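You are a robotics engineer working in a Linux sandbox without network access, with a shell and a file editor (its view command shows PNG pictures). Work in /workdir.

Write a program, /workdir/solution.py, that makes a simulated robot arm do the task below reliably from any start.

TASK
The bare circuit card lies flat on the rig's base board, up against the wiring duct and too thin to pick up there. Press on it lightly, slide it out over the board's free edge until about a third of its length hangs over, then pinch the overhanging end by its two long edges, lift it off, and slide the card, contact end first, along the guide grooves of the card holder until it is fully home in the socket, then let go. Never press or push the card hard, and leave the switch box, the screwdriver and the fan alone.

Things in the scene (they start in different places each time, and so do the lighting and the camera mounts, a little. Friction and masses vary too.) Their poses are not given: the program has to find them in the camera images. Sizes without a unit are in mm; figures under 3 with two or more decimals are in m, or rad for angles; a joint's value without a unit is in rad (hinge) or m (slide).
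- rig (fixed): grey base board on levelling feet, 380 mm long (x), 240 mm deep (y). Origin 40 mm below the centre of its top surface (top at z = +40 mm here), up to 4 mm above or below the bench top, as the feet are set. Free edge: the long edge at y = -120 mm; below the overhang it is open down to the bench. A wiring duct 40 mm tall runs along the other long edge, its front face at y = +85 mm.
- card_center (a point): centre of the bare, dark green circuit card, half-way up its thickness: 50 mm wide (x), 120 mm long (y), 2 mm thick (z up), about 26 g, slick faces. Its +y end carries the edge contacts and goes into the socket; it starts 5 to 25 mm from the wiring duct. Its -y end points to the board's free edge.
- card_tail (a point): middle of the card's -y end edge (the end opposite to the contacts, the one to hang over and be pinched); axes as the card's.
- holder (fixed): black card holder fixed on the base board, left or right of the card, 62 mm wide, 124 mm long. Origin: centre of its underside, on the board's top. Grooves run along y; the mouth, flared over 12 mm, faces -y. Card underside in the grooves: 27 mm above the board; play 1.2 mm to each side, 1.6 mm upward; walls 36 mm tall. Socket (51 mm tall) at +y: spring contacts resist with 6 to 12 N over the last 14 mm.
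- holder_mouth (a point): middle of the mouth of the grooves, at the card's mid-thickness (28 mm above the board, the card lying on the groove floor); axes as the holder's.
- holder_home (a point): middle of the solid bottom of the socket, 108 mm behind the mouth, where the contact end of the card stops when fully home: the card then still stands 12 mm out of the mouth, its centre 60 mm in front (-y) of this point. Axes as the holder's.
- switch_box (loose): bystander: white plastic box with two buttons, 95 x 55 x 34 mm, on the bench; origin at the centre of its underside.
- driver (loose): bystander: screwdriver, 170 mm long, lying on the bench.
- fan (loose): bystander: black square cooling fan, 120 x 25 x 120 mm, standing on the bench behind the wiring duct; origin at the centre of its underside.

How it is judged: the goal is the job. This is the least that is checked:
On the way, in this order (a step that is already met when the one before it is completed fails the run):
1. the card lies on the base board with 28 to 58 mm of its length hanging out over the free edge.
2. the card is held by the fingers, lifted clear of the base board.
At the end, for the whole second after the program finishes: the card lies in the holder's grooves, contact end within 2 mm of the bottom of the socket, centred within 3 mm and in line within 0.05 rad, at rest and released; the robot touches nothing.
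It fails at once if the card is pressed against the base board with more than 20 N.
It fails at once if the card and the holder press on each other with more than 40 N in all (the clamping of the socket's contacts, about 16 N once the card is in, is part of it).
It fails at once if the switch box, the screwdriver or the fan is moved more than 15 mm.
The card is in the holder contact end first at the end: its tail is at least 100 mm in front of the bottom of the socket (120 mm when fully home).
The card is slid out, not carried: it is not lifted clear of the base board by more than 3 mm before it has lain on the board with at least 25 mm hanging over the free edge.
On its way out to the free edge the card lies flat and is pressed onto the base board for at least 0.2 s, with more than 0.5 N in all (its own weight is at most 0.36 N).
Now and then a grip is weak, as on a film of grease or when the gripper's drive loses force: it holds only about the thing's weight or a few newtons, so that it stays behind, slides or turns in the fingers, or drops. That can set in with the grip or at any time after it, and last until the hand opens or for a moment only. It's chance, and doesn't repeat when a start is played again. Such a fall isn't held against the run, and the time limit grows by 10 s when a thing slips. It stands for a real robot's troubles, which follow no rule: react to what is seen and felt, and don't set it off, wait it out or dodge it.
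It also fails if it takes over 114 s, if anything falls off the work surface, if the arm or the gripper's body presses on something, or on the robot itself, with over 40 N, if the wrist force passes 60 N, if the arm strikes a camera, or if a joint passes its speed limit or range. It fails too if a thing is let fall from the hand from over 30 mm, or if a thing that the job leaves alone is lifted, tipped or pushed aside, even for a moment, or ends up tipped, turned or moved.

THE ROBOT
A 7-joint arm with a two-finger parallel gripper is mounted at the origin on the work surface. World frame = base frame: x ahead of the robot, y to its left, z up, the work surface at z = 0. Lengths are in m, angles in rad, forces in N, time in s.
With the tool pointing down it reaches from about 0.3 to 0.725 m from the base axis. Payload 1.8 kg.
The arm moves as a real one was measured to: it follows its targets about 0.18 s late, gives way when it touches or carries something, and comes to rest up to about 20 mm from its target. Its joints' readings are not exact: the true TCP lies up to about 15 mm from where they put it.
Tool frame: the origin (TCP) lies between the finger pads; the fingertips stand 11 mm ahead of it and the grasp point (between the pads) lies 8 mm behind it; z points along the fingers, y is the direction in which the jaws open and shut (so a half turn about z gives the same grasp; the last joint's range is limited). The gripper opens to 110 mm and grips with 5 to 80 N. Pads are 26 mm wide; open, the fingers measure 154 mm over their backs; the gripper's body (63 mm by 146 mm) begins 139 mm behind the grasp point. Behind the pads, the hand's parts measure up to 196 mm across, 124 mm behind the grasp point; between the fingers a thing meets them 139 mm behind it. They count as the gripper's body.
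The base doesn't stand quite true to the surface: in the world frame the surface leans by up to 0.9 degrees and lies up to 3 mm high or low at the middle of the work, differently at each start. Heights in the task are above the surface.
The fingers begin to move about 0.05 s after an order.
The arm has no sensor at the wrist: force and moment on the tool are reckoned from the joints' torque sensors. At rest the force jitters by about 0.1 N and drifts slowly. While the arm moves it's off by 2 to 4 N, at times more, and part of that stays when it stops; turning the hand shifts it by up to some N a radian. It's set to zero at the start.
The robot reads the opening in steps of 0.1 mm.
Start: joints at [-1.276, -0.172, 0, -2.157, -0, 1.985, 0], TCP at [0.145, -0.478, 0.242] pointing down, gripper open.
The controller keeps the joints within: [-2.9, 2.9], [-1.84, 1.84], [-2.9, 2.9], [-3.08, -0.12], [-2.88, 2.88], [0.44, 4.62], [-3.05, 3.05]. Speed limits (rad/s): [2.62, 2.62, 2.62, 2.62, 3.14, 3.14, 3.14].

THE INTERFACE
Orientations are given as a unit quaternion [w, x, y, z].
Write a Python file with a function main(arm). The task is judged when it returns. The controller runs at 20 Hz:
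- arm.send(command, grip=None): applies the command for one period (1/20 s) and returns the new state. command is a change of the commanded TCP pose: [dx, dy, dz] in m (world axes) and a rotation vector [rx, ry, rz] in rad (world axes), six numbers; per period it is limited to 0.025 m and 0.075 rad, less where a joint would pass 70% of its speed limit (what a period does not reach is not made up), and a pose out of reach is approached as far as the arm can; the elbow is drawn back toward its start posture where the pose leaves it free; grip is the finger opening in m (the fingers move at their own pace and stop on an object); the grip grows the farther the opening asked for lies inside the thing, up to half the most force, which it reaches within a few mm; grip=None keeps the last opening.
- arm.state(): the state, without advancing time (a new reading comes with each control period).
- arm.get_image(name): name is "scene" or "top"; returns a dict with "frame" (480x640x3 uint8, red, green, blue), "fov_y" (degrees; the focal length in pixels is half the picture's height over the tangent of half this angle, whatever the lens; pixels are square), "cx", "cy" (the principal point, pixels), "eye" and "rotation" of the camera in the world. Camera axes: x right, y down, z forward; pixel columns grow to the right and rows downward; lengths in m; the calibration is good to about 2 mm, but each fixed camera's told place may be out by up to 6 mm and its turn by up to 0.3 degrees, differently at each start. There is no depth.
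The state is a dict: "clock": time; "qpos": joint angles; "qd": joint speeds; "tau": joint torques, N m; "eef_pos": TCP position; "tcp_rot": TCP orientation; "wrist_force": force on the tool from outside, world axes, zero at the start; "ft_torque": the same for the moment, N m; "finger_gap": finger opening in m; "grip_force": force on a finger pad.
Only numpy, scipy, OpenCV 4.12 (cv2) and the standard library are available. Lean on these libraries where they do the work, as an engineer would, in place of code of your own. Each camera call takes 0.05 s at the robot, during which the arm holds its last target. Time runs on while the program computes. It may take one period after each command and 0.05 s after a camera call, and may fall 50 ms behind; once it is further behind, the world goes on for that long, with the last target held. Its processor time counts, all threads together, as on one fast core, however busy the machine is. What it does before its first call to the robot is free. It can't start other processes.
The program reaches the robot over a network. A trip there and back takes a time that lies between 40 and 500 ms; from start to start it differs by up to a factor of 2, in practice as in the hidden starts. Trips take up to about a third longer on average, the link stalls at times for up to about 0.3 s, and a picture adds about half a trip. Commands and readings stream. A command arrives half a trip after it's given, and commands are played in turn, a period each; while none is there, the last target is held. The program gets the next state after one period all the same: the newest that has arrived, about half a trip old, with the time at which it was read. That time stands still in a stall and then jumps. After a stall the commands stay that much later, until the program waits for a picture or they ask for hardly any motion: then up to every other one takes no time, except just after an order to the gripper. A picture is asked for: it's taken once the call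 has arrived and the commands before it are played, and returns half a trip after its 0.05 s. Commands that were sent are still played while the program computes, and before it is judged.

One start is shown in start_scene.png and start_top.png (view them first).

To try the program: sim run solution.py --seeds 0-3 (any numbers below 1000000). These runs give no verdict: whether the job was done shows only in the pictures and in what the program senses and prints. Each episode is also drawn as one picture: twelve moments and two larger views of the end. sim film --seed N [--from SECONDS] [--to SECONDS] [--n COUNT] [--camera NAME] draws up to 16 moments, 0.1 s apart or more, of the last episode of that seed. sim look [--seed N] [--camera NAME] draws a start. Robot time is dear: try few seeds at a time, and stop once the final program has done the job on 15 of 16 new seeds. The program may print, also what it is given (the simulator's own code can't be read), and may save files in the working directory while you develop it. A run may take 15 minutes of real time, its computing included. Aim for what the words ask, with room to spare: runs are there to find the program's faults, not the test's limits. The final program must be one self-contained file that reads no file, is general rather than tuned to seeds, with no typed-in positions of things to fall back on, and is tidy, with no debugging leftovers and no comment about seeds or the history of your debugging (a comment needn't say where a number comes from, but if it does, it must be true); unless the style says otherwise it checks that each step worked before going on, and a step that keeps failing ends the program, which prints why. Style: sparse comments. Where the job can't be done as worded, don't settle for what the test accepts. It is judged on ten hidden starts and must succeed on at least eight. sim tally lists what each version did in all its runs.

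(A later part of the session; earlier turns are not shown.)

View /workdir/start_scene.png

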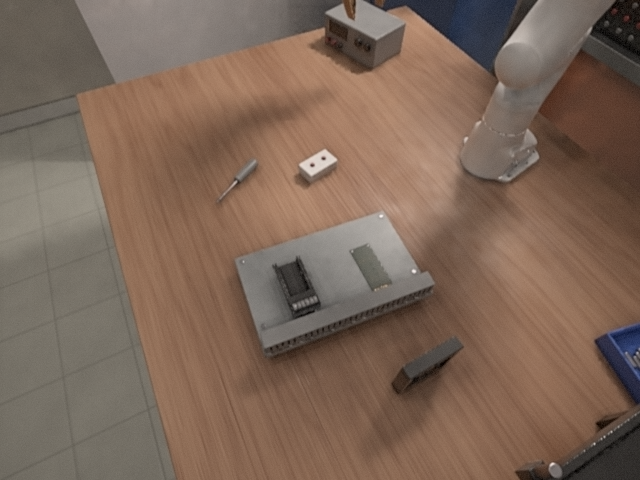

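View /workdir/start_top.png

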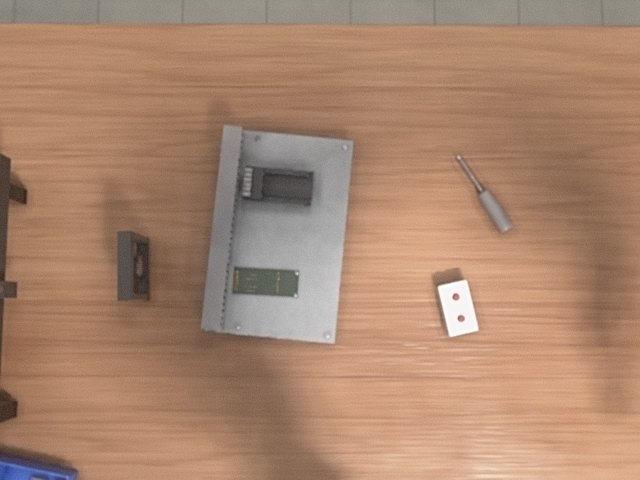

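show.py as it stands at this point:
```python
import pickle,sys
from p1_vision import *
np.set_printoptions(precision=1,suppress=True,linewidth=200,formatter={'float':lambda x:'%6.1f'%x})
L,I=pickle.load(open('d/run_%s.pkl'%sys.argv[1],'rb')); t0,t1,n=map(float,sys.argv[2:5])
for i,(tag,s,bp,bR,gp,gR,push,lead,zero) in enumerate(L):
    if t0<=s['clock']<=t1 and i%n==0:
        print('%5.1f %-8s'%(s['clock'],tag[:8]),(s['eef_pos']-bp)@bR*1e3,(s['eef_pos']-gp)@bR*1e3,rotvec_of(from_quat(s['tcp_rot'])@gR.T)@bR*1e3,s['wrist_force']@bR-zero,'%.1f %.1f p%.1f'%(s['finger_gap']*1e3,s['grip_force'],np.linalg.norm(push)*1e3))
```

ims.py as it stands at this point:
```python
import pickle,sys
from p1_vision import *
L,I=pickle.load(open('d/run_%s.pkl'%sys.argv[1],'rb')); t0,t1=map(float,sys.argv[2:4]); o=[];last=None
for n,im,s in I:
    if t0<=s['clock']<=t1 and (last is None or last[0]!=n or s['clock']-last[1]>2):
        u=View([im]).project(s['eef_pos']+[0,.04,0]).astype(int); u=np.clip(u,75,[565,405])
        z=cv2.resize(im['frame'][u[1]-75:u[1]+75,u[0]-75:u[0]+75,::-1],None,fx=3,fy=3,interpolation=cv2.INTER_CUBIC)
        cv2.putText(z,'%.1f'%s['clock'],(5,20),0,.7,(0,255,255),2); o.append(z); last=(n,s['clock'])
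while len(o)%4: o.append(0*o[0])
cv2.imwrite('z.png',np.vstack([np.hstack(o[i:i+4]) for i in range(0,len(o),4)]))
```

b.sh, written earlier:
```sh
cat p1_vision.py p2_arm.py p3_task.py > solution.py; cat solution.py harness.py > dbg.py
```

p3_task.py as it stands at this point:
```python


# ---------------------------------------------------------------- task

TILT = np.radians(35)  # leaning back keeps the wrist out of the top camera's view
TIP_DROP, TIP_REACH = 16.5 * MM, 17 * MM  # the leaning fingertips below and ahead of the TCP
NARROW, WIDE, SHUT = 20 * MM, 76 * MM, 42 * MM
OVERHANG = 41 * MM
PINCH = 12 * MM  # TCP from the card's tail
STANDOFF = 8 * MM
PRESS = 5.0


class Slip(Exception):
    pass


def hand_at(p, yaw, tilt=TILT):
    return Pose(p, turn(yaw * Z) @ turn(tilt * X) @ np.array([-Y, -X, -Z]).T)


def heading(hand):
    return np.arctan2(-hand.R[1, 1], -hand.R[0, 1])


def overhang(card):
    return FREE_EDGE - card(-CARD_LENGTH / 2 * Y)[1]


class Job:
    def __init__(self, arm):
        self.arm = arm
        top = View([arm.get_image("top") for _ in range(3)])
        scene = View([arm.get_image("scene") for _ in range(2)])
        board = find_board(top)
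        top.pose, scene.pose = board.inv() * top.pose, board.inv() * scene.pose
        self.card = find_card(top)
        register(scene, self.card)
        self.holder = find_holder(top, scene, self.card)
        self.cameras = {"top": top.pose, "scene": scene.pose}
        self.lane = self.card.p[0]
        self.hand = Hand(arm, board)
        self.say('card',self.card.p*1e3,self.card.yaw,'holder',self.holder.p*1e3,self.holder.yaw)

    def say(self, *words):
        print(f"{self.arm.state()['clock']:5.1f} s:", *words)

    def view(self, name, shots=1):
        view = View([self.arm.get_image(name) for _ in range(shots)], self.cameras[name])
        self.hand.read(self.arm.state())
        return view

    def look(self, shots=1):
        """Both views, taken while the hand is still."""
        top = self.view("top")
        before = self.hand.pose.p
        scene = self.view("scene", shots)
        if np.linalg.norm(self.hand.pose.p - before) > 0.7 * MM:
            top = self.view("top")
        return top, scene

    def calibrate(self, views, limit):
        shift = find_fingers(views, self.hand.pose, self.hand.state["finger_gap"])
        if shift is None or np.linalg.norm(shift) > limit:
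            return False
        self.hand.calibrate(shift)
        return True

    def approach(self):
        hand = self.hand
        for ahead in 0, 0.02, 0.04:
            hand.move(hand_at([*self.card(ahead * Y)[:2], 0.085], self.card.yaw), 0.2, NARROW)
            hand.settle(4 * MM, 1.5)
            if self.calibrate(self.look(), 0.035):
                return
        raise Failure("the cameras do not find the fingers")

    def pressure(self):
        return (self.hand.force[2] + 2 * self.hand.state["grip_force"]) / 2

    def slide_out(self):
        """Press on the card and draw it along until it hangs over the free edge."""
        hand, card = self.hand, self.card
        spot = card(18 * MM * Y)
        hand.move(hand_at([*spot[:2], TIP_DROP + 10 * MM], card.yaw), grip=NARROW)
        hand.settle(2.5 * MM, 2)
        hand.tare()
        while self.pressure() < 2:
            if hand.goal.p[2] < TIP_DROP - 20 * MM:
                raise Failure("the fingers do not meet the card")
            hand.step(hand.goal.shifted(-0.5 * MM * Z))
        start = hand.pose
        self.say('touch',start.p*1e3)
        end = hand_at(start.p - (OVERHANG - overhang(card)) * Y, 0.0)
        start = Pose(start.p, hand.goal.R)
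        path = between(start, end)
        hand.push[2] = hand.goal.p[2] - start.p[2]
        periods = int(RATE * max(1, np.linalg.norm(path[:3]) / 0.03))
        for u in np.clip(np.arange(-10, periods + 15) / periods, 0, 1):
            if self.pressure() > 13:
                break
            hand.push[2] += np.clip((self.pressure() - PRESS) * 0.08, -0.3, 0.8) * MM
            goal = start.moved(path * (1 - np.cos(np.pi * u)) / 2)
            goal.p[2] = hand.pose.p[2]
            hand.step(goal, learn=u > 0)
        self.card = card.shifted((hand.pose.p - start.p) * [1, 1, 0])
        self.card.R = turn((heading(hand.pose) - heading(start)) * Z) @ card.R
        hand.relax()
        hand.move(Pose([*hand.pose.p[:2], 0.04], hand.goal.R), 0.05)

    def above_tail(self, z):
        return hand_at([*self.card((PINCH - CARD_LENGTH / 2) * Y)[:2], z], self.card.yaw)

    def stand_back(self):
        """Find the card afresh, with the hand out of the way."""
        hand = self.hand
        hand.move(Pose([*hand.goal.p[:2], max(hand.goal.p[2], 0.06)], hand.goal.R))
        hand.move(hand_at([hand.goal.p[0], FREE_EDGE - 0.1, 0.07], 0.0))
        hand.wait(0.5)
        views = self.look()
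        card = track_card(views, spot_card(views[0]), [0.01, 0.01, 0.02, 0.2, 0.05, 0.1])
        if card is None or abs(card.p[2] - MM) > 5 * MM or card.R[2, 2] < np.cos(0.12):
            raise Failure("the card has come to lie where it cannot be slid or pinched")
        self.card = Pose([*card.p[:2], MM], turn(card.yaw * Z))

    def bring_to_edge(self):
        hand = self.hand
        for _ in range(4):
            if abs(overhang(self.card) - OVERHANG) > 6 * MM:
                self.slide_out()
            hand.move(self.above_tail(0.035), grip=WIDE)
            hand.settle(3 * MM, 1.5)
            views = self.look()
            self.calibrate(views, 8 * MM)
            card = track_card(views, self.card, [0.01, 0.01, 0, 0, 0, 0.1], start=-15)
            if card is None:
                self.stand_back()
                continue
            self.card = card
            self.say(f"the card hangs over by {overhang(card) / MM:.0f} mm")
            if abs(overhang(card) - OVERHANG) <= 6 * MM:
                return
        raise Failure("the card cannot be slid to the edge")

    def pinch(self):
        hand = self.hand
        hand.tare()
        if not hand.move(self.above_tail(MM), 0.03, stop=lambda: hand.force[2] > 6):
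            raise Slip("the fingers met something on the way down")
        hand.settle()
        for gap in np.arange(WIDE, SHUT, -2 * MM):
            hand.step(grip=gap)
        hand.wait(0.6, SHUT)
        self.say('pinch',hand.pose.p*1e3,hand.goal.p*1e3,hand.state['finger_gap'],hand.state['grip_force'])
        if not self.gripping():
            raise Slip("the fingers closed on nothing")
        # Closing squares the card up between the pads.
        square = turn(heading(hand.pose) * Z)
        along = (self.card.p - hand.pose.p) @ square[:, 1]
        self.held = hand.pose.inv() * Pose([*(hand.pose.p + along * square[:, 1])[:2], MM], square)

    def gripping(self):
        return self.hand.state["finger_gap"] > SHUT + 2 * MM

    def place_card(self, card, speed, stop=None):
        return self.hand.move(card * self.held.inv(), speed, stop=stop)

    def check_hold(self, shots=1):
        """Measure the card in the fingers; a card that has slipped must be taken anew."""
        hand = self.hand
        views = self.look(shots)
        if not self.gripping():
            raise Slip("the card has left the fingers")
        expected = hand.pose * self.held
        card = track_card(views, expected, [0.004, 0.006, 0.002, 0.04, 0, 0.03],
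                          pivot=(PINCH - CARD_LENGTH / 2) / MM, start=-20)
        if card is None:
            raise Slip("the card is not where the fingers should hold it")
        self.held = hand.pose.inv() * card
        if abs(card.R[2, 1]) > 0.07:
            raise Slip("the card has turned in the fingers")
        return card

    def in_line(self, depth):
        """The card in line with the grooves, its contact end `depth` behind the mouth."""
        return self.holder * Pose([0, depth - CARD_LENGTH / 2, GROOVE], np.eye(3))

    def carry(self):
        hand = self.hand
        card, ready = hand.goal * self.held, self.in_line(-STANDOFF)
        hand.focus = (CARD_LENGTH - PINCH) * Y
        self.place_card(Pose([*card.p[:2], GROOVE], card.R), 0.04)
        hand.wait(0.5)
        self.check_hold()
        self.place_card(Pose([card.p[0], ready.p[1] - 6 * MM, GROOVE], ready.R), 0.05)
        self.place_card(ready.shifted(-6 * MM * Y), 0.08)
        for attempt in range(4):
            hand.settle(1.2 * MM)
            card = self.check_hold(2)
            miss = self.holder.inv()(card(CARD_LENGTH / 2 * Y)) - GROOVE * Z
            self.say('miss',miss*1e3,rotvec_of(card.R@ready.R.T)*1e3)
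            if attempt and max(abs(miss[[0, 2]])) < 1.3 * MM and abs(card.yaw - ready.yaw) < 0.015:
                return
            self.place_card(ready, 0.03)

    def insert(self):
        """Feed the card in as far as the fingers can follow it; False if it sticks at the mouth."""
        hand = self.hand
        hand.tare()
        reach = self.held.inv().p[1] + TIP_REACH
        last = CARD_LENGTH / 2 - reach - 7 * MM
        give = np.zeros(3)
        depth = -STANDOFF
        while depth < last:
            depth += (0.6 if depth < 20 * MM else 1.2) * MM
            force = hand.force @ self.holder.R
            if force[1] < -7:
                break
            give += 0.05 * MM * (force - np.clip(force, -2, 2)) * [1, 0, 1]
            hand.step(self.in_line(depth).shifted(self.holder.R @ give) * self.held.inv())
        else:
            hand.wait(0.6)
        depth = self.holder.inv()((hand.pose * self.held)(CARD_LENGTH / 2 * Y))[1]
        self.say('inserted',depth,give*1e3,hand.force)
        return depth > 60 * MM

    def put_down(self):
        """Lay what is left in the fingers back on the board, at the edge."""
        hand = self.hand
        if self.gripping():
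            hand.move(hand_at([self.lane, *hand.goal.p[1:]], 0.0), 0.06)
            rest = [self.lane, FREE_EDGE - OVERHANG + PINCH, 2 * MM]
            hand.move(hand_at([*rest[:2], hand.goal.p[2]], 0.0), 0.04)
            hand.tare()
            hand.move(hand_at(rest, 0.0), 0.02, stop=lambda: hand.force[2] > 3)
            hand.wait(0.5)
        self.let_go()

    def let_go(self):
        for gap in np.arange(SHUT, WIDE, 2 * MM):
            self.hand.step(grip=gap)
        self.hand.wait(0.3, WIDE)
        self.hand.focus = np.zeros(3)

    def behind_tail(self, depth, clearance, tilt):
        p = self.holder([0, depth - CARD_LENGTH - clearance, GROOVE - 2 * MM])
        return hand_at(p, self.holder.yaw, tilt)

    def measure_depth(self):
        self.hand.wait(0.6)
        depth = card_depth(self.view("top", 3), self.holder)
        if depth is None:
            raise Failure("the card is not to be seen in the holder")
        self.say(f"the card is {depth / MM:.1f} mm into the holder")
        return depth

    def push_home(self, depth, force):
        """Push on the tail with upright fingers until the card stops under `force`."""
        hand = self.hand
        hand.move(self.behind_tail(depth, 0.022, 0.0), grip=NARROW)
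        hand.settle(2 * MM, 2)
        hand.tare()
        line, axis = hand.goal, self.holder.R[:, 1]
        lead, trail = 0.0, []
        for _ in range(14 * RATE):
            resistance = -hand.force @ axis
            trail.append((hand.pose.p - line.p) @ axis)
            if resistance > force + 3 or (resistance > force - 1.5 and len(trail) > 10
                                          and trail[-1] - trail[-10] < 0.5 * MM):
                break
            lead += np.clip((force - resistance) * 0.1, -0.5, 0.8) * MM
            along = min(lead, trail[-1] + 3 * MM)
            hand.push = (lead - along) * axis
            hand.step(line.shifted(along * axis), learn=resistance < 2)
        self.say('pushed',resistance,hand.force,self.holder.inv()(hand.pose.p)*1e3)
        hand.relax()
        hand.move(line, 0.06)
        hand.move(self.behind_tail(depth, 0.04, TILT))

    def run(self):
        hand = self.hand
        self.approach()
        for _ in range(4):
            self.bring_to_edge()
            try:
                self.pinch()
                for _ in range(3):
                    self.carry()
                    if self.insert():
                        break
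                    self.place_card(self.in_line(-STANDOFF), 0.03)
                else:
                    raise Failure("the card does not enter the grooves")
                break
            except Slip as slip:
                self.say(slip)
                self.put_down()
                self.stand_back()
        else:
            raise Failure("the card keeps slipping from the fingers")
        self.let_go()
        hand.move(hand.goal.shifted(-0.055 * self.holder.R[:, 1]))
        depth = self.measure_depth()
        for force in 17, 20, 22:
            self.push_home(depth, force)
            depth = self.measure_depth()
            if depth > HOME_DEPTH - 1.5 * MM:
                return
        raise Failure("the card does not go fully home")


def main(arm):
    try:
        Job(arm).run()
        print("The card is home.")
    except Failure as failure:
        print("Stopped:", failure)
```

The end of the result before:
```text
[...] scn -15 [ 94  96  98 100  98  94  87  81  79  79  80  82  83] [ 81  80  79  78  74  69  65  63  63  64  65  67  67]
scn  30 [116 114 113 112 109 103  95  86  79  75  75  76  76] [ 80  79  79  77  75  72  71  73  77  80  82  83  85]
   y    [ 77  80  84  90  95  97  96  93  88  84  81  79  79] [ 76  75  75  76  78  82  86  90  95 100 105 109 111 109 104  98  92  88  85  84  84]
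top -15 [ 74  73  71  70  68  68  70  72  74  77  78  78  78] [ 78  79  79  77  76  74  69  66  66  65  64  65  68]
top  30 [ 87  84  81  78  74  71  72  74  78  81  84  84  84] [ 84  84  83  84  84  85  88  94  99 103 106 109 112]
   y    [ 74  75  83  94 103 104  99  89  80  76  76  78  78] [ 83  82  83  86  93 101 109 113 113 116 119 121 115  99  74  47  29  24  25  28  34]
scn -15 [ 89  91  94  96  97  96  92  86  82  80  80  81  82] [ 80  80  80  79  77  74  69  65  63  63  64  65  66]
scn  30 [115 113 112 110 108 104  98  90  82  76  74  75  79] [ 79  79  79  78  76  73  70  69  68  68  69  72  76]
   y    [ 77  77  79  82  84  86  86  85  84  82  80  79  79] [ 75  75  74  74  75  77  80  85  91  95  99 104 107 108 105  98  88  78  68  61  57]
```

```bash
cd /workdir; python3 - <<'E'
s=open('p3_task.py').read()
a=s.index('    def stand_back'); b=s.index('    def bring_to_edge')
s=s[:a]+'''    def stand_back(self):
        """Find the card afresh, with the hand out of the way."""
        hand = self.hand
        hand.move(Pose([*hand.goal.p[:2], max(hand.goal.p[2], 0.06)], hand.goal.R))
        hand.move(hand_at([hand.goal.p[0], FREE_EDGE - 0.1, 0.07], 0.0))
        hand.wait(0.5)
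        views = self.look()
        card = track_card(views[0], spot_card(views[0]))
        if card is None or overhang(card) > CARD_LENGTH / 2:
            raise Failure("the card has come to lie where it cannot be slid or pinched")
        self.card = card

'''+s[b:]
s=s.replace('track_card(views, self.card, [0.01, 0.01, 0, 0, 0, 0.1], start=-15)','track_card(views[0], self.card)')
a=s.index("        self.say('pinch'"); b=s.index('    def gripping')
s=s[:a]+'''        views = self.look()
        self.calibrate(views, 6 * MM)
        card = track_card(views[0], self.card)
        if card is None or not self.gripping():
            raise Slip("the fingers did not get hold of the card")
        self.held = hand.pose.inv() * card
        self.say('pinch',self.held.inv().p*1e3,card.yaw-heading(hand.pose))

'''+s[b:]
a=s.index("    def check_hold"); b=s.index('    def in_line')
s=s[:a]+'''    def check_hold(self):
        """Measure the card in the fingers; a card that has slipped must be taken anew."""
        hand = self.hand
        views = self.look()
        if not self.gripping():
            raise Slip("the card has left the fingers")
        self.calibrate(views, 8 * MM)
        expected = hand.pose * self.held
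        card = track_card(views[0], expected)
        offset = card and contacts_offset(views, card)
        if offset is None or np.linalg.norm(card.p + offset * Y - expected.p) > 6 * MM:
            raise Slip("the card is not where the fingers should hold it")
        if abs(offset[2]) > 8 * MM:
            raise Slip("the card has turned in the fingers")
        return card.shifted(offset * Y)

'''+s[b:]
a=s.index("        for attempt in range(4):"); b=s.index('    def insert')
s=s[:a]+'''
    def line_up(self, rise):
        """Bring the contact end before the mouth, `rise` above the middle of the grooves."""
        hand = self.hand
        ready = self.in_line(-STANDOFF).shifted(rise * Z)
        for attempt in range(3):
            hand.settle(1.2 * MM if attempt else 2 * MM)
            card = self.check_hold()
            self.held = hand.pose.inv() * card
            miss = ready.inv()(card(CARD_LENGTH / 2 * Y)) - CARD_LENGTH / 2 * Y
            self.say('miss',miss*1e3,rotvec_of(card.R@ready.R.T)*1e3)
            self.place_card(ready, 0.03)
            if attempt and max(abs(miss[[0, 2]])) < 1.5 * MM:
                return
        hand.settle(1.2 * MM)

'''+s[b:]
s=s.replace('def insert(self):','def insert(self, rise):').replace('give = np.zeros(3)','give = rise * Z').replace('force[1] < -7','force[1] < -6')
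s=s.replace('''                for _ in range(3):
                    self.carry()
                    if self.insert():
                        break
                    self.place_card(self.in_line(-STANDOFF), 0.03)
''','''                self.carry()
                for rise in 0, 2.5 * MM, -2.5 * MM:
                    self.line_up(rise)
                    if self.insert(rise):
                        break
                    self.place_card(self.in_line(-STANDOFF), 0.03)
''')
open('p3_task.py','w').write(s)
E
sh b.sh; sim run dbg.py --seeds 2;  python3 show.py 4147281 32 115 6;python3 ims.py 4147281 33 120
```

View /workdir/z.png

```text
seed 2: ran (82.89 s, 0.38 s of it while the program computed)
  peaks (forces smoothed over 0.04 s; joint_speed as a share of its limit): {'wrist_N': 22.89, 'joint_speed': 0.35}
  printed:
    holder 0.6093152761459351 -0.08499999999999991 -0.04699999999999996 -0.05000000000000002 0.9493670886075949
      1.7 s: card [77.4 11.7  1. ] -0.0562800344430934 holder [-82.6 -47.8   0. ] -0.038988298830260594
    fingers [ 0.   8.5 -1. ] [17.2 15.5]
     11.2 s: touch [77.7 29.5 15.7]
    fingers [1. 1. 2.] [17.5 10.7]
    track 1.0 [ 1.9 -3.1  0. ] [  0.    0.  -17.7]
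     20.0 s: the card hangs over by 36 mm
    fingers [0.5 0.  2. ] [18.  12.7]
    track 1.0 [0.  0.6 0. ] [ 0.   0.  -6.6]
     23.9 s: pinch [  0.7 -48.1   2.5] -0.0050638285389933806
    fingers [-0.5  1.   0.5] [17.2 12.9]
    track 1.0 [-0.  -1.8  0. ] [-0.   0.   0.6]
    gold 1.0 [ 0.   1.6 -1.2]
    fingers [1.5 0.  1. ] [15.3 14.8]
    track 0.9545454545454546 [-0.4  1.   0. ] [0.  0.  0.9]
    gold 1.0 [ 0.  -0.5 -0.4]
     31.0 s: miss [ 2.  -7.7  1.4] [-2.5  0.3 -4.2]
    fingers [0.  0.  1.5] [15.6 14.5]
    track 1.0 [ 0.4 -0.2  0. ] [-0.   0.   2.6]
    gold 1.0 [ 0.   0.2 -2.5]
     33.6 s: miss [-0.4 -0.6  0.9] [-6.7 -0.   2.5]
     39.6 s: inserted 0.0847222703434466 [0. 0. 0.] [ 0.1 -1.7  1.5]
     43.2 s: the card is 82.4 mm into the holder
     51.9 s: pushed 15.516108796583008 [  4.3 -15.7  -0.6] [ -2.6 -17.   27.1]
     56.6 s: the card is 106.3 mm into the holder
     64.1 s: pushed 18.511915575493294 [ -0.8 -18.5   3.5] [ -0.7 -16.9  27.1]
     68.3 s: the card is 106.4 mm into the holder
     76.9 s: pushed 20.50272474679613 [ -0.2 -20.5   3. ] [ -0.3 -16.3  26.9]
     81.4 s: the card is 106.3 mm into the holder
    Stopped: the card does not go fully home
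    log 4147281
seed 2 drawn, picture: /workdir/pics/film_11_2.png
1 run
 32.3 line_up  [ -84.4 -166.3   30.8] [   1.6   -1.9   -0.5] [  -3.6   -0.4   -3.6] [   0.4   -1.6   -1.4] 44.9 40.0 p0.0
 32.6 line_up  [ -85.1 -166.6   30.6] [   0.9   -2.2   -0.7] [  -4.3    0.4   -4.1] [  -0.0   -2.1   -1.3] 44.9 40.0 p0.0
 32.9 line_up  [ -85.8 -164.2   31.0] [   0.2    0.2   -0.3] [  -5.2   -0.0    1.2] [   0.1   -2.1   -1.1] 44.9 40.0 p0.0
 33.9 line_up  [ -86.7 -164.8   32.9] [  -0.2   -0.5    1.5] [  -6.7   -0.0    2.4] [  -0.1   -2.2   -1.1] 44.9 40.0 p0.0
 34.2 insert   [ -86.4 -164.4   32.8] [   0.0   -3.1    1.6] [  -4.1    0.0   -0.7] [  -0.1    0.0   -0.3] 44.9 40.0 p0.0
 34.5 insert   [ -86.3 -163.5   32.2] [   0.0   -5.8    1.0] [  -1.0    0.6   -2.3] [   0.4   -0.5   -0.6] 44.9 40.0 p0.0
 34.8 insert   [ -85.6 -158.2   31.6] [   0.6   -4.0    0.3] [  -0.9   -1.2    2.2] [  -0.4   -0.5   -1.0] 44.9 40.0 p0.0
 35.1 insert   [ -85.8 -155.8   30.9] [   0.2   -5.3   -0.3] [  -2.7   -2.7    2.7] [  -0.3   -0.9   -0.8] 44.9 40.0 p0.0
 35.4 insert   [ -86.1 -151.5   31.5] [  -0.3   -4.6    0.2] [  -0.8   -3.6    5.6] [   0.5   -1.1   -1.3] 44.9 40.0 p0.0
 35.7 insert   [ -86.5 -147.3   31.6] [  -0.8   -3.9    0.4] [   1.9    0.1    5.2] [   1.1   -0.9   -1.2] 44.9 40.0 p0.0
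 36.0 insert   [ -85.2 -144.8   31.5] [   0.4   -5.1    0.2] [  -2.6   -2.8    3.2] [   1.4   -0.5   -0.6] 45.0 40.0 p0.0
 36.3 insert   [ -84.5 -141.5   32.4] [   1.0   -5.3    1.1] [  -2.7   -3.8    2.8] [   0.6    0.0   -0.8] 44.9 40.0 p0.0
 36.6 insert   [ -84.3 -137.7   32.0] [   0.9   -8.7    0.7] [  -1.8   -3.6    3.3] [   0.2   -0.8   -0.5] 45.0 40.0 p0.0
 36.9 insert   [ -83.8 -132.6   31.8] [   1.1  -10.9    0.5] [  -1.3   -3.4    2.6] [   0.5   -0.9   -0.4] 45.0 40.0 p0.0
 37.2 insert   [ -83.5 -125.3   32.1] [   1.1  -10.7    0.8] [  -1.8   -3.3    2.3] [   1.1   -0.5    0.1] 45.0 40.0 p0.0
 37.5 insert   [ -83.5 -118.4   32.1] [   0.9  -11.0    0.9] [  -1.7   -3.2    2.0] [   0.9    0.3    0.5] 45.0 40.0 p0.0
 37.8 insert   [ -83.3 -111.3   32.2] [   0.8  -11.1    0.9] [  -1.6   -3.1    1.8] [   1.5   -0.1    1.6] 44.9 40.0 p0.0
 38.1 insert   [ -83.1 -105.7   32.2] [   0.7  -12.7    0.9] [  -1.6   -3.0    1.9] [   1.2   -0.7    1.5] 44.9 40.0 p0.0
 38.4 insert   [ -82.4  -99.0   32.1] [   1.1  -13.2    0.8] [  -0.8   -3.2    1.1] [   0.7   -1.0    1.4] 45.0 40.0 p0.0
 38.7 insert   [ -81.6  -91.5   32.2] [   1.6  -12.9    0.9] [  -0.1   -3.2    1.1] [   0.5   -0.6    1.7] 45.0 40.0 p0.0
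 39.0 insert   [ -81.2  -84.3   32.1] [   1.7  -12.9    0.8] [   1.2   -2.7    1.6] [   0.5    0.3    2.1] 45.0 40.0 p0.0
 39.3 insert   [ -80.7  -77.3   32.2] [   2.2   -5.9    0.9] [   1.8   -2.2    2.2] [  -0.4   -1.1    1.7] 45.0 40.0 p0.0
 39.6 insert   [ -80.4  -71.8   32.5] [   2.5   -0.4    1.2] [   0.5   -3.0    2.3] [   0.1   -1.7    1.5] 45.0 40.0 p0.0
 39.9 let_go   [ -80.5  -71.3   32.6] [   2.5    0.1    1.3] [  -1.3   -4.6    1.5] [   0.2   -1.9    1.6] 45.0 40.0 p0.0
 40.2 let_go   [ -80.5  -71.2   32.6] [   2.4    0.1    1.3] [  -2.3   -5.3    1.8] [   0.4   -1.3    1.5] 47.3 12.0 p0.0
 40.5 let_go   [ -83.2  -72.1   30.8] [  -0.3   -0.7   -0.5] [  -2.3   -0.2   -0.3] [   0.5   -0.5   -0.7] 58.7 0.0 p0.0
 40.8 run      [ -83.7  -72.3   30.4] [  -0.7   -0.2   -0.9] [  -2.7    0.7   -0.6] [   0.4   -0.1   -0.7] 70.9 0.0 p0.0
 41.1 run      [ -83.9  -71.6   30.3] [   0.1   27.3   -1.0] [  -2.9    0.9    1.1] [   0.5   -0.5   -0.7] 75.9 0.0 p0.0
 41.4 run      [ -82.1  -73.1   31.9] [   3.0   52.6    0.6] [  -1.6   -1.5   -0.1] [   0.4    1.0   -1.0] 76.0 0.0 p0.0
 41.7 measure_ [ -83.5 -103.6   32.9] [   1.6   22.7    1.6] [  -3.7   -1.5    0.5] [   0.5   -0.1   -0.4] 76.0 0.0 p0.0
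 42.0 measure_ [ -83.5 -127.2   32.7] [   1.6   -0.8    1.4] [  -0.8   -2.8   -5.1] [  -1.1    0.1   -0.6] 76.0 0.0 p0.0
 43.5 push_hom [ -84.1 -127.0   32.1] [   1.0   -1.8    1.1] [  37.9   -1.7   -0.8] [  -0.7    0.3    0.1] 75.5 0.0 p0.0
 43.8 push_hom [ -83.7 -127.6   28.5] [   1.3   -6.6   -1.6] [ 147.7   -6.9   -1.4] [  -0.1    0.0    1.4] 20.4 0.0 p0.0
 44.1 push_hom [ -84.1 -124.1   25.6] [   0.9   -8.7   -3.1] [ 219.1   -0.3    3.1] [   1.3   -0.2   -0.3] 20.0 0.0 p0.0
 44.4 push_hom [ -85.8 -123.4   26.3] [  -0.9  -13.1   -1.2] [ 293.9    1.0    3.4] [   0.4   -0.8   -0.0] 20.0 0.0 p0.0
 44.7 push_hom [ -86.9 -115.3   25.8] [  -2.0   -7.8   -1.1] [ 204.1    8.8    4.2] [   0.3    1.7    0.7] 20.0 0.0 p0.0
 45.0 push_hom [ -90.5 -108.9   26.4] [  -5.6   -1.6   -0.4] [  50.2   10.6    2.7] [  -0.3    0.4    1.4] 20.0 0.0 p0.0
 45.3 push_hom [ -91.3 -107.0   26.1] [  -6.4    0.4   -0.7] [ -11.5    3.8   -0.1] [  -0.2    0.9    1.2] 20.0 0.0 p0.0
 45.6 push_hom [ -88.3 -106.6   26.8] [  -3.3    0.8   -0.0] [ -11.3   -2.6   -1.1] [  -0.1    0.5    0.8] 20.0 0.0 p0.0
 45.9 push_hom [ -83.3 -107.2   26.9] [   1.6   -0.7    0.1] [  -8.9   -4.7   -2.6] [  -0.2    0.1    0.3] 20.0 0.0 p0.0
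 46.2 push_hom [ -81.8 -109.1   26.1] [   3.1   -3.1   -0.7] [   1.4   -2.1   -1.6] [   0.3   -0.5   -0.1] 20.0 0.0 p4.2
 46.5 push_hom [ -82.2 -106.7   26.0] [   2.7   -2.2   -0.8] [   3.1   -1.6    1.9] [   1.5   -0.6    0.4] 20.0 0.0 p7.6
 46.8 push_hom [ -86.9  -98.2   25.7] [  -2.3   -1.1   -1.1] [   2.5    0.5    6.8] [   0.2   -0.3   -0.9] 20.0 0.0 p4.9
 47.1 push_hom [ -87.9  -92.5   26.3] [  -3.6   -2.3   -0.5] [   2.5   -0.7    3.2] [   1.0   -0.9   -0.6] 20.0 0.0 p2.8
 47.4 push_hom [ -88.5  -89.4   26.5] [  -4.3   -2.5   -0.3] [   2.4    0.3    2.8] [   0.5   -1.8   -0.7] 20.0 0.1 p4.4
 47.7 push_hom [ -85.9  -86.9   27.7] [  -1.9   -2.4    0.9] [   0.9    6.9    6.8] [   0.3   -1.6   -0.5] 20.0 0.1 p6.7
 48.0 push_hom [ -84.6  -83.2   27.1] [  -0.7   -2.1    0.3] [   0.3    7.8    7.3] [   0.9   -1.0   -0.4] 20.0 0.1 p8.1
 48.3 push_hom [ -82.4  -77.7   26.3] [   1.3   -2.1   -0.5] [   2.1    1.7    5.6] [   1.4   -1.1   -0.6] 20.0 0.1 p7.4
 48.6 push_hom [ -83.5  -75.0   25.2] [   0.0   -2.9   -1.6] [   2.5   -1.2    2.4] [   2.2   -2.9    0.2] 20.0 0.8 p8.7
 48.9 push_hom [ -85.5  -74.3   25.6] [  -2.0   -2.9   -1.2] [   2.0   -1.3   -2.3] [   2.2   -4.6   -0.5] 20.0 1.8 p12.9
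 49.2 push_hom [ -85.9  -73.8   25.5] [  -2.4   -2.9   -1.3] [   1.5   -1.2   -6.0] [   2.4   -6.3   -0.6] 20.0 2.7 p17.1
 49.5 push_hom [ -86.1  -72.9   25.5] [  -2.6   -2.7   -1.3] [  -1.4   -1.9   -7.5] [   3.4   -7.9   -1.2] 20.0 3.3 p21.2
 49.8 push_hom [ -86.3  -71.6   25.7] [  -2.9   -2.7   -1.1] [  -4.1   -2.9   -9.2] [   4.5   -8.4   -1.2] 20.0 3.8 p24.8
 50.1 push_hom [ -86.0  -66.2   26.7] [  -2.8   -1.8   -0.1] [  -4.2   -5.7   -8.7] [   4.7   -7.6   -1.0] 20.0 3.2 p25.0
 50.4 push_hom [ -86.0  -65.6   26.9] [  -2.8   -2.9    0.1] [  -6.3   -6.6  -10.2] [   4.7   -9.7   -0.7] 20.0 4.4 p28.1
 50.7 push_hom [ -86.0  -65.4   26.9] [  -2.8   -2.8    0.1] [  -9.9   -7.8  -11.2] [   4.8  -11.5   -0.8] 20.0 5.3 p31.9
 51.0 push_hom [ -85.9  -65.1   27.0] [  -2.8   -2.9    0.2] [ -13.6   -9.0  -12.2] [   4.6  -12.9   -0.6] 20.0 6.1 p34.6
 51.3 push_hom [ -85.9  -64.9   27.0] [  -2.7   -2.9    0.2] [ -16.4  -10.0  -13.0] [   4.4  -14.0   -0.8] 20.0 6.8 p36.7
 51.6 push_hom [ -85.9  -64.8   27.1] [  -2.7   -2.9    0.3] [ -18.4  -10.7  -13.6] [   4.6  -15.0   -0.6] 20.0 7.2 p38.3
 51.9 push_hom [ -85.8  -64.7   27.1] [  -2.7   -2.9    0.3] [ -19.9  -11.2  -14.1] [   4.2  -15.7   -0.7] 20.0 7.6 p39.3
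 52.2 push_hom [ -85.8  -64.7   27.1] [  -4.0  -35.7    0.3] [ -20.9  -11.3  -14.4] [   4.6  -15.9   -0.6] 20.0 7.8 p0.0
 52.5 push_hom [ -85.9  -64.7   27.5] [  -3.2  -13.9    0.7] [ -22.5   -8.2  -14.9] [   4.2  -15.3   -1.1] 20.0 7.5 p0.0
 52.8 push_hom [ -85.2  -65.5   25.5] [  -1.3   13.5   -1.3] [ -28.8   14.2  -17.1] [   0.1  -10.5    2.2] 20.0 5.1 p0.0
 53.1 push_hom [ -84.5  -66.7   25.7] [   0.2   34.2   -1.1] [  -9.8   19.1   -4.7] [   0.4   -1.3   -0.7] 20.0 0.4 p0.0
 53.4 push_hom [ -83.0  -79.6   24.0] [   1.9   27.8   -2.8] [   4.1    3.4    1.9] [  -0.3    0.8   -0.7] 20.0 0.0 p0.0
 53.7 push_hom [ -87.4 -103.5   25.8] [  -2.4    6.1   -1.0] [ -66.5    2.6   -0.4] [  -0.5    1.1   -1.3] 20.0 0.0 p0.0
 54.0 push_hom [ -88.4 -107.2   26.2] [  -3.2    6.9   -0.6] [-216.8    7.3    3.3] [   0.2    1.4   -0.7] 20.0 0.0 p0.0
 54.3 push_hom [ -88.7 -105.8   26.3] [  -3.3   13.7   -0.5] [-299.1   14.9    4.8] [  -0.7    0.5   -0.6] 20.0 0.0 p0.0
 54.6 push_hom [ -84.9 -114.2   28.9] [   0.7    9.5    2.1] [-281.5   -4.3   -1.8] [   0.8   -1.0   -0.7] 20.0 0.0 p0.0
 54.9 push_hom [ -93.5 -122.9   29.3] [  -7.9    2.4    2.5] [-161.7   -9.3   -3.5] [  -0.7   -1.0   -0.4] 20.0 0.0 p0.0
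 55.2 measure_ [ -91.4 -125.8   27.7] [  -5.8   -0.5    0.9] [ -33.6    7.7    2.9] [  -0.4   -1.3    0.4] 20.0 0.0 p0.0
 55.5 measure_ [ -85.9 -129.4   25.4] [  -0.3   -4.0   -1.4] [   5.3    0.7    1.9] [  -1.2   -0.3    0.0] 20.0 0.0 p0.0
 56.9 push_hom [ -82.3 -125.4   26.6] [   3.2   -3.8   -0.2] [  62.8  -11.2    6.5] [  -0.9   -0.4   -0.0] 20.0 0.0 p0.0
 57.2 push_hom [ -80.4 -125.4   23.5] [   4.7  -13.7   -3.3] [ 169.7   -9.7   -1.8] [  -0.1   -1.2   -0.5] 20.0 0.0 p0.0
 57.5 push_hom [ -82.9 -121.3   22.2] [   1.7  -22.2   -4.6] [ 217.1    5.3    3.6] [  -0.2   -0.2   -0.6] 20.0 0.0 p0.0
 57.8 push_hom [ -84.3 -106.5   25.0] [  -0.1  -18.0   -1.8] [ 201.7    9.8    5.8] [   0.1    0.2    0.4] 20.0 0.0 p0.0
 58.1 push_hom [ -87.0  -94.5   25.4] [  -3.0  -11.0   -1.4] [  97.0   11.0    4.8] [  -0.7    0.7    0.1] 20.0 0.0 p0.0
 58.4 push_hom [ -89.8  -87.1   24.7] [  -5.8   -3.6   -2.1] [   8.7    4.1    5.0] [  -0.0   -0.4   -1.1] 20.0 0.0 p0.0
 58.7 push_hom [ -85.4  -84.6   28.0] [  -1.4   -1.2    1.2] [   3.2   -3.3    6.4] [  -0.3    0.0    0.0] 20.0 0.0 p0.0
 59.0 push_hom [ -86.2  -84.8   27.9] [  -2.2   -1.3    1.1] [   2.2    2.6    6.3] [  -0.2    0.1   -0.2] 20.0 0.0 p0.0
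 59.4 push_hom [ -85.2  -84.4   27.3] [  -1.2   -0.9    0.5] [   2.5    3.2    6.4] [  -0.2    0.4    0.1] 20.0 0.0 p0.0
 59.6 push_hom [ -84.1  -83.9   26.8] [  -0.2   -2.9   -0.0] [   2.8    3.7    5.6] [   0.0   -0.4    0.1] 20.0 0.0 p0.7
 60.0 push_hom [ -83.5  -81.9   26.5] [   0.4   -2.3   -0.3] [   2.9    3.8    3.1] [   0.4   -0.2    0.3] 20.0 0.0 p4.2
 60.2 push_hom [ -83.3  -76.6   26.5] [   0.3   -2.2   -0.3] [   2.2    2.9    1.5] [  -0.8   -0.8   -0.0] 20.0 0.0 p3.7
 60.5 push_hom [ -83.6  -72.2   27.0] [  -0.1   -2.4    0.2] [   1.3    1.5    0.3] [  -0.5   -1.0    0.1] 20.0 0.0 p4.0
 60.8 push_hom [ -84.2  -68.3   27.1] [  -0.9   -2.4    0.3] [   1.3    1.2   -0.3] [  -0.3   -1.1   -0.0] 20.0 0.0 p4.8
 61.1 push_hom [ -84.2  -66.3   26.8] [  -1.0   -2.8   -0.0] [   1.3    1.6   -2.6] [  -0.9   -4.4    0.6] 20.0 1.5 p7.2
 61.4 push_hom [ -84.2  -66.1   26.8] [  -1.0   -3.0   -0.0] [   1.2    1.6   -5.8] [  -0.9   -6.2    1.2] 20.0 2.3 p11.7
 61.7 push_hom [ -84.2  -65.9   26.8] [  -1.0   -2.9   -0.0] [  -0.3    2.9   -8.2] [  -1.0   -8.4    1.2] 20.0 3.3 p16.2
 62.0 push_hom [ -84.2  -65.6   26.8] [  -1.0   -2.9    0.0] [  -5.3    4.5   -9.2] [  -1.0  -10.0    1.6] 20.0 4.2 p20.8
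 62.3 push_hom [ -84.2  -65.4   26.9] [  -1.0   -2.9    0.1] [  -9.9    6.0  -10.1] [  -1.0  -11.4    2.0] 20.0 5.1 p25.4
 62.6 push_hom [ -84.1  -65.2   26.9] [  -1.0   -2.9    0.1] [ -15.0    7.6  -10.8] [  -1.0  -13.5    2.5] 20.0 5.9 p29.8
 63.0 push_hom [ -84.1  -65.0   27.0] [  -0.9   -2.9    0.2] [ -19.9    9.3  -11.5] [  -0.9  -15.0    2.5] 20.0 6.8 p33.0
 63.2 push_hom [ -84.0  -64.9   27.0] [  -0.9   -3.0    0.2] [ -23.9   10.7  -12.0] [  -0.9  -16.0    3.0] 20.0 7.4 p35.6
 63.5 push_hom [ -84.0  -64.8   27.1] [  -0.9   -3.0    0.3] [ -27.1   11.9  -12.3] [  -0.6  -17.2    3.2] 20.0 7.9 p37.6
 63.8 push_hom [ -84.0  -64.7   27.1] [  -0.8   -3.0    0.3] [ -29.5   12.8  -12.6] [  -0.7  -18.0    3.3] 20.0 8.3 p38.9
 64.1 push_hom [ -84.0  -64.7   27.1] [  -2.4  -42.3    0.3] [ -31.3   13.5  -12.9] [  -0.7  -18.6    3.4] 20.0 8.5 p0.0
 64.5 push_hom [ -83.9  -64.6   27.1] [  -1.7  -27.3    0.3] [ -32.4   13.9  -13.0] [  -0.9  -18.7    3.7] 20.0 8.6 p0.0
 64.8 push_hom [ -83.8  -65.3   27.1] [  -0.6   -1.3    0.3] [ -32.0   14.0  -15.1] [  -1.0  -12.5    3.1] 20.0 5.5 p0.0
 65.0 push_hom [ -83.3  -66.5   26.2] [   0.7   15.6   -0.6] [  -8.4   15.7    1.6] [   0.4   -2.5    1.2] 20.0 0.4 p0.0
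 65.3 push_hom [ -82.6  -78.2   24.5] [   1.4    6.0   -2.3] [ -21.8   12.4    6.4] [  -0.1    0.4   -0.4] 20.0 0.0 p0.0
 65.7 push_hom [ -82.6  -85.0   25.2] [   1.6    2.7   -1.6] [-132.5   13.4    7.0] [  -0.3   -0.3   -0.2] 20.0 0.0 p0.0
 66.0 push_hom [ -83.8  -82.8   25.1] [   0.5   10.1   -1.7] [-207.7   18.3    5.2] [  -0.0    0.3   -1.6] 20.0 0.0 p0.0
 66.2 push_hom [ -81.6  -92.0   25.6] [   3.0    6.0   -1.2] [-220.1    2.8   -3.1] [   0.3   -0.2   -1.9] 20.0 0.0 p0.0
 66.5 push_hom [ -90.1 -101.3   29.5] [  -5.4   -0.2    2.7] [-160.6    1.9   -8.1] [   0.7   -1.5    0.2] 20.0 0.0 p0.0
 66.8 measure_ [ -92.2 -103.7   27.4] [  -7.6   -2.3    0.6] [ -51.6   16.0   -5.5] [  -0.6   -0.3   -1.4] 20.0 0.0 p0.0
 67.2 measure_ [ -87.3 -106.2   24.1] [  -2.6   -4.7   -2.7] [ -15.8   15.9   -3.5] [  -0.8    0.1   -1.9] 20.0 0.0 p0.0
 68.5 push_hom [ -84.9 -103.4   26.3] [  -0.2   -2.4   -0.5] [   4.8    7.8   -0.7] [  -0.2   -0.1   -1.8] 20.0 0.0 p0.0
 68.8 push_hom [ -84.5 -102.9   26.4] [   0.1   -5.0   -0.4] [ 107.5    1.5    0.0] [  -0.6   -0.3   -1.6] 20.0 0.0 p0.0
 69.1 push_hom [ -83.2 -104.5   23.6] [   1.2  -11.7   -3.2] [ 199.4   -1.8   -1.9] [   1.2   -1.7   -1.8] 20.0 0.0 p0.0
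 69.4 push_hom [ -84.0  -99.1   25.3] [   0.1  -11.4   -1.5] [ 219.2    5.4   -0.4] [  -0.4   -2.0    0.1] 20.0 0.0 p0.0
 69.7 push_hom [ -86.2  -90.5   27.9] [  -2.2   -6.4    1.1] [ 154.9    5.0    2.0] [  -0.8   -0.8   -0.0] 20.0 0.0 p0.0
 70.0 push_hom [ -89.6  -85.6   27.5] [  -5.6   -2.2    0.7] [  53.1    1.6    3.3] [  -1.2   -0.9    0.2] 20.0 0.0 p0.0
 70.3 push_hom [ -87.3  -83.1   29.0] [  -3.4    0.4    2.2] [  15.9   -7.6    6.4] [  -0.7   -1.3    0.5] 20.0 0.0 p0.0
 70.6 push_hom [ -85.9  -82.1   26.9] [  -1.9    1.3    0.1] [  15.1    6.5    6.6] [  -0.4   -1.0    1.1] 20.0 0.0 p0.0
 70.9 push_hom [ -84.7  -81.4   25.9] [  -0.7    2.0   -0.9] [  13.9    7.8    6.9] [  -0.1   -1.4    1.6] 20.0 0.0 p0.0
 71.2 push_hom [ -84.2  -81.7   25.9] [  -0.2    1.7   -0.9] [  11.1    7.1    5.6] [  -0.2   -1.5    1.5] 20.0 0.0 p0.0
 71.5 push_hom [ -85.4  -82.6   25.6] [  -1.5   -1.6   -1.2] [   7.7    7.6    4.3] [  -0.3    0.4   -0.1] 20.0 0.0 p0.0
 71.8 push_hom [ -85.8  -82.3   25.9] [  -1.9   -2.5   -0.9] [   5.4    6.9    2.8] [   0.2    0.2    0.2] 20.0 0.0 p3.5
 72.1 push_hom [ -84.9  -77.1   26.7] [  -1.2   -1.8   -0.1] [   4.7    4.2    1.9] [   0.1    0.2    0.6] 20.0 0.0 p3.8
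 72.4 push_hom [ -83.7  -72.4   26.3] [  -0.2   -2.1   -0.5] [   2.9    3.5    0.8] [   0.9    1.1    2.0] 20.0 0.0 p3.6
 72.7 push_hom [ -83.1  -68.4   26.2] [   0.2   -2.5   -0.6] [   1.5    2.7    0.5] [   0.8    1.7    1.2] 20.0 0.0 p4.1
 73.0 push_hom [ -83.3  -66.3   26.3] [  -0.1   -2.9   -0.5] [   0.9    2.2   -1.2] [   0.5    0.2    1.4] 20.0 0.7 p6.4
 73.3 push_hom [ -83.4  -66.0   26.3] [  -0.2   -2.9   -0.5] [   0.8    2.2   -4.7] [   0.8   -2.5    1.5] 20.0 2.1 p10.9
 73.6 push_hom [ -83.4  -65.8   26.3] [  -0.3   -3.0   -0.5] [   0.5    2.1   -5.0] [   0.7   -4.4    1.8] 20.0 3.0 p15.4
 73.9 push_hom [ -83.4  -65.6   26.3] [  -0.2   -3.0   -0.5] [  -2.0    1.3   -0.4] [   0.7   -6.1    1.5] 20.0 3.9 p20.0
 74.2 push_hom [ -83.4  -65.4   26.5] [  -0.2   -3.0   -0.3] [  -4.8    0.8    3.4] [   1.0   -7.7    1.6] 20.0 4.7 p24.6
 74.5 push_hom [ -83.5  -65.3   26.9] [  -0.3   -3.0    0.1] [  -9.1    1.1    2.8] [   1.1   -9.3    1.8] 20.0 5.5 p29.2
 74.8 push_hom [ -83.5  -65.1   27.3] [  -0.4   -3.0    0.5] [ -13.5    1.7    1.8] [   0.9  -10.7    1.5] 20.0 6.3 p33.8
 75.0 push_hom [ -83.5  -64.9   27.0] [  -0.4   -3.0    0.2] [ -18.2    3.6    0.9] [   0.8  -12.5    1.4] 20.0 7.2 p38.5
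 75.4 push_hom [ -83.5  -64.7   26.7] [  -0.4   -3.0   -0.1] [ -23.5    6.0    0.0] [   0.5  -14.3    1.8] 20.0 8.1 p43.1
 75.7 push_hom [ -83.5  -64.5   26.7] [  -0.4   -3.0   -0.1] [ -28.7    8.1   -0.8] [   0.2  -16.2    2.1] 20.0 8.9 p47.0
 76.0 push_hom [ -83.5  -64.4   26.8] [  -0.4   -3.0   -0.0] [ -33.6   10.1   -1.4] [   0.3  -18.3    2.6] 20.0 9.7 p49.8
 76.3 push_hom [ -83.5  -64.2   26.8] [  -0.4   -3.0    0.0] [ -37.3   11.8   -1.8] [   0.1  -19.3    2.9] 20.0 10.3 p51.7
 76.6 push_hom [ -83.5  -64.2   26.8] [  -0.4   -3.0    0.0] [ -39.8   12.9   -2.1] [  -0.0  -19.9    2.9] 20.0 10.6 p53.1
 76.9 push_hom [ -83.5  -64.1   26.9] [  -0.4   -3.0    0.1] [ -41.6   13.8   -2.3] [  -0.1  -20.3    3.0] 20.0 10.9 p54.1
 77.2 push_hom [ -83.5  -64.1   26.9] [  -2.2  -50.4    0.1] [ -43.0   14.5   -2.4] [  -0.2  -20.9    3.1] 20.0 11.1 p0.0
 77.5 push_hom [ -83.2  -64.2   26.6] [  -1.0  -28.2   -0.2] [ -43.5   14.6  -13.1] [  -1.8  -19.0    6.2] 20.0 10.6 p0.0
 77.8 push_hom [ -82.9  -65.2   26.6] [   0.3   -2.3   -0.2] [ -43.3   14.7  -14.7] [  -1.6   -9.6    5.1] 20.0 5.8 p0.0
 78.1 push_hom [ -82.9  -66.4   26.2] [   1.0   14.5   -0.6] [ -18.7    9.2   -3.9] [  -0.1    0.3    1.6] 20.0 0.6 p0.0
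 78.3 push_hom [ -84.5  -75.0   25.4] [  -0.5    8.9   -1.4] [ -22.4    6.3   -1.4] [   0.8    0.8   -0.6] 20.0 0.0 p0.0
 78.7 push_hom [ -84.9  -83.7   25.8] [  -0.8    3.2   -1.0] [-120.8    9.6   -2.5] [   1.2    0.3   -1.6] 20.0 0.0 p0.0
 79.0 push_hom [ -85.7  -80.9   25.5] [  -1.4   11.0   -1.3] [-208.0   15.9    1.3] [   2.0    1.0   -1.4] 20.0 0.0 p0.0
 79.3 push_hom [ -83.6  -88.5   26.0] [   0.9    8.7   -0.8] [-227.9    8.0   -0.2] [   0.7    1.6   -2.2] 20.0 0.0 p0.0
 79.6 push_hom [ -87.0  -98.9   29.7] [  -2.3    1.7    2.9] [-180.6   -5.9   -6.3] [   0.7    1.7   -2.1] 20.0 0.0 p0.0
 79.9 measure_ [ -94.4 -102.4   28.4] [  -9.7   -1.0    1.6] [ -71.3   13.7   -2.1] [   0.8   -0.1   -2.5] 20.0 0.0 p0.0
 80.2 measure_ [ -89.1 -105.5   25.1] [  -4.5   -4.0   -1.7] [ -16.0   14.6   -0.1] [  -0.3    0.8   -2.7] 20.0 0.0 p0.0
```

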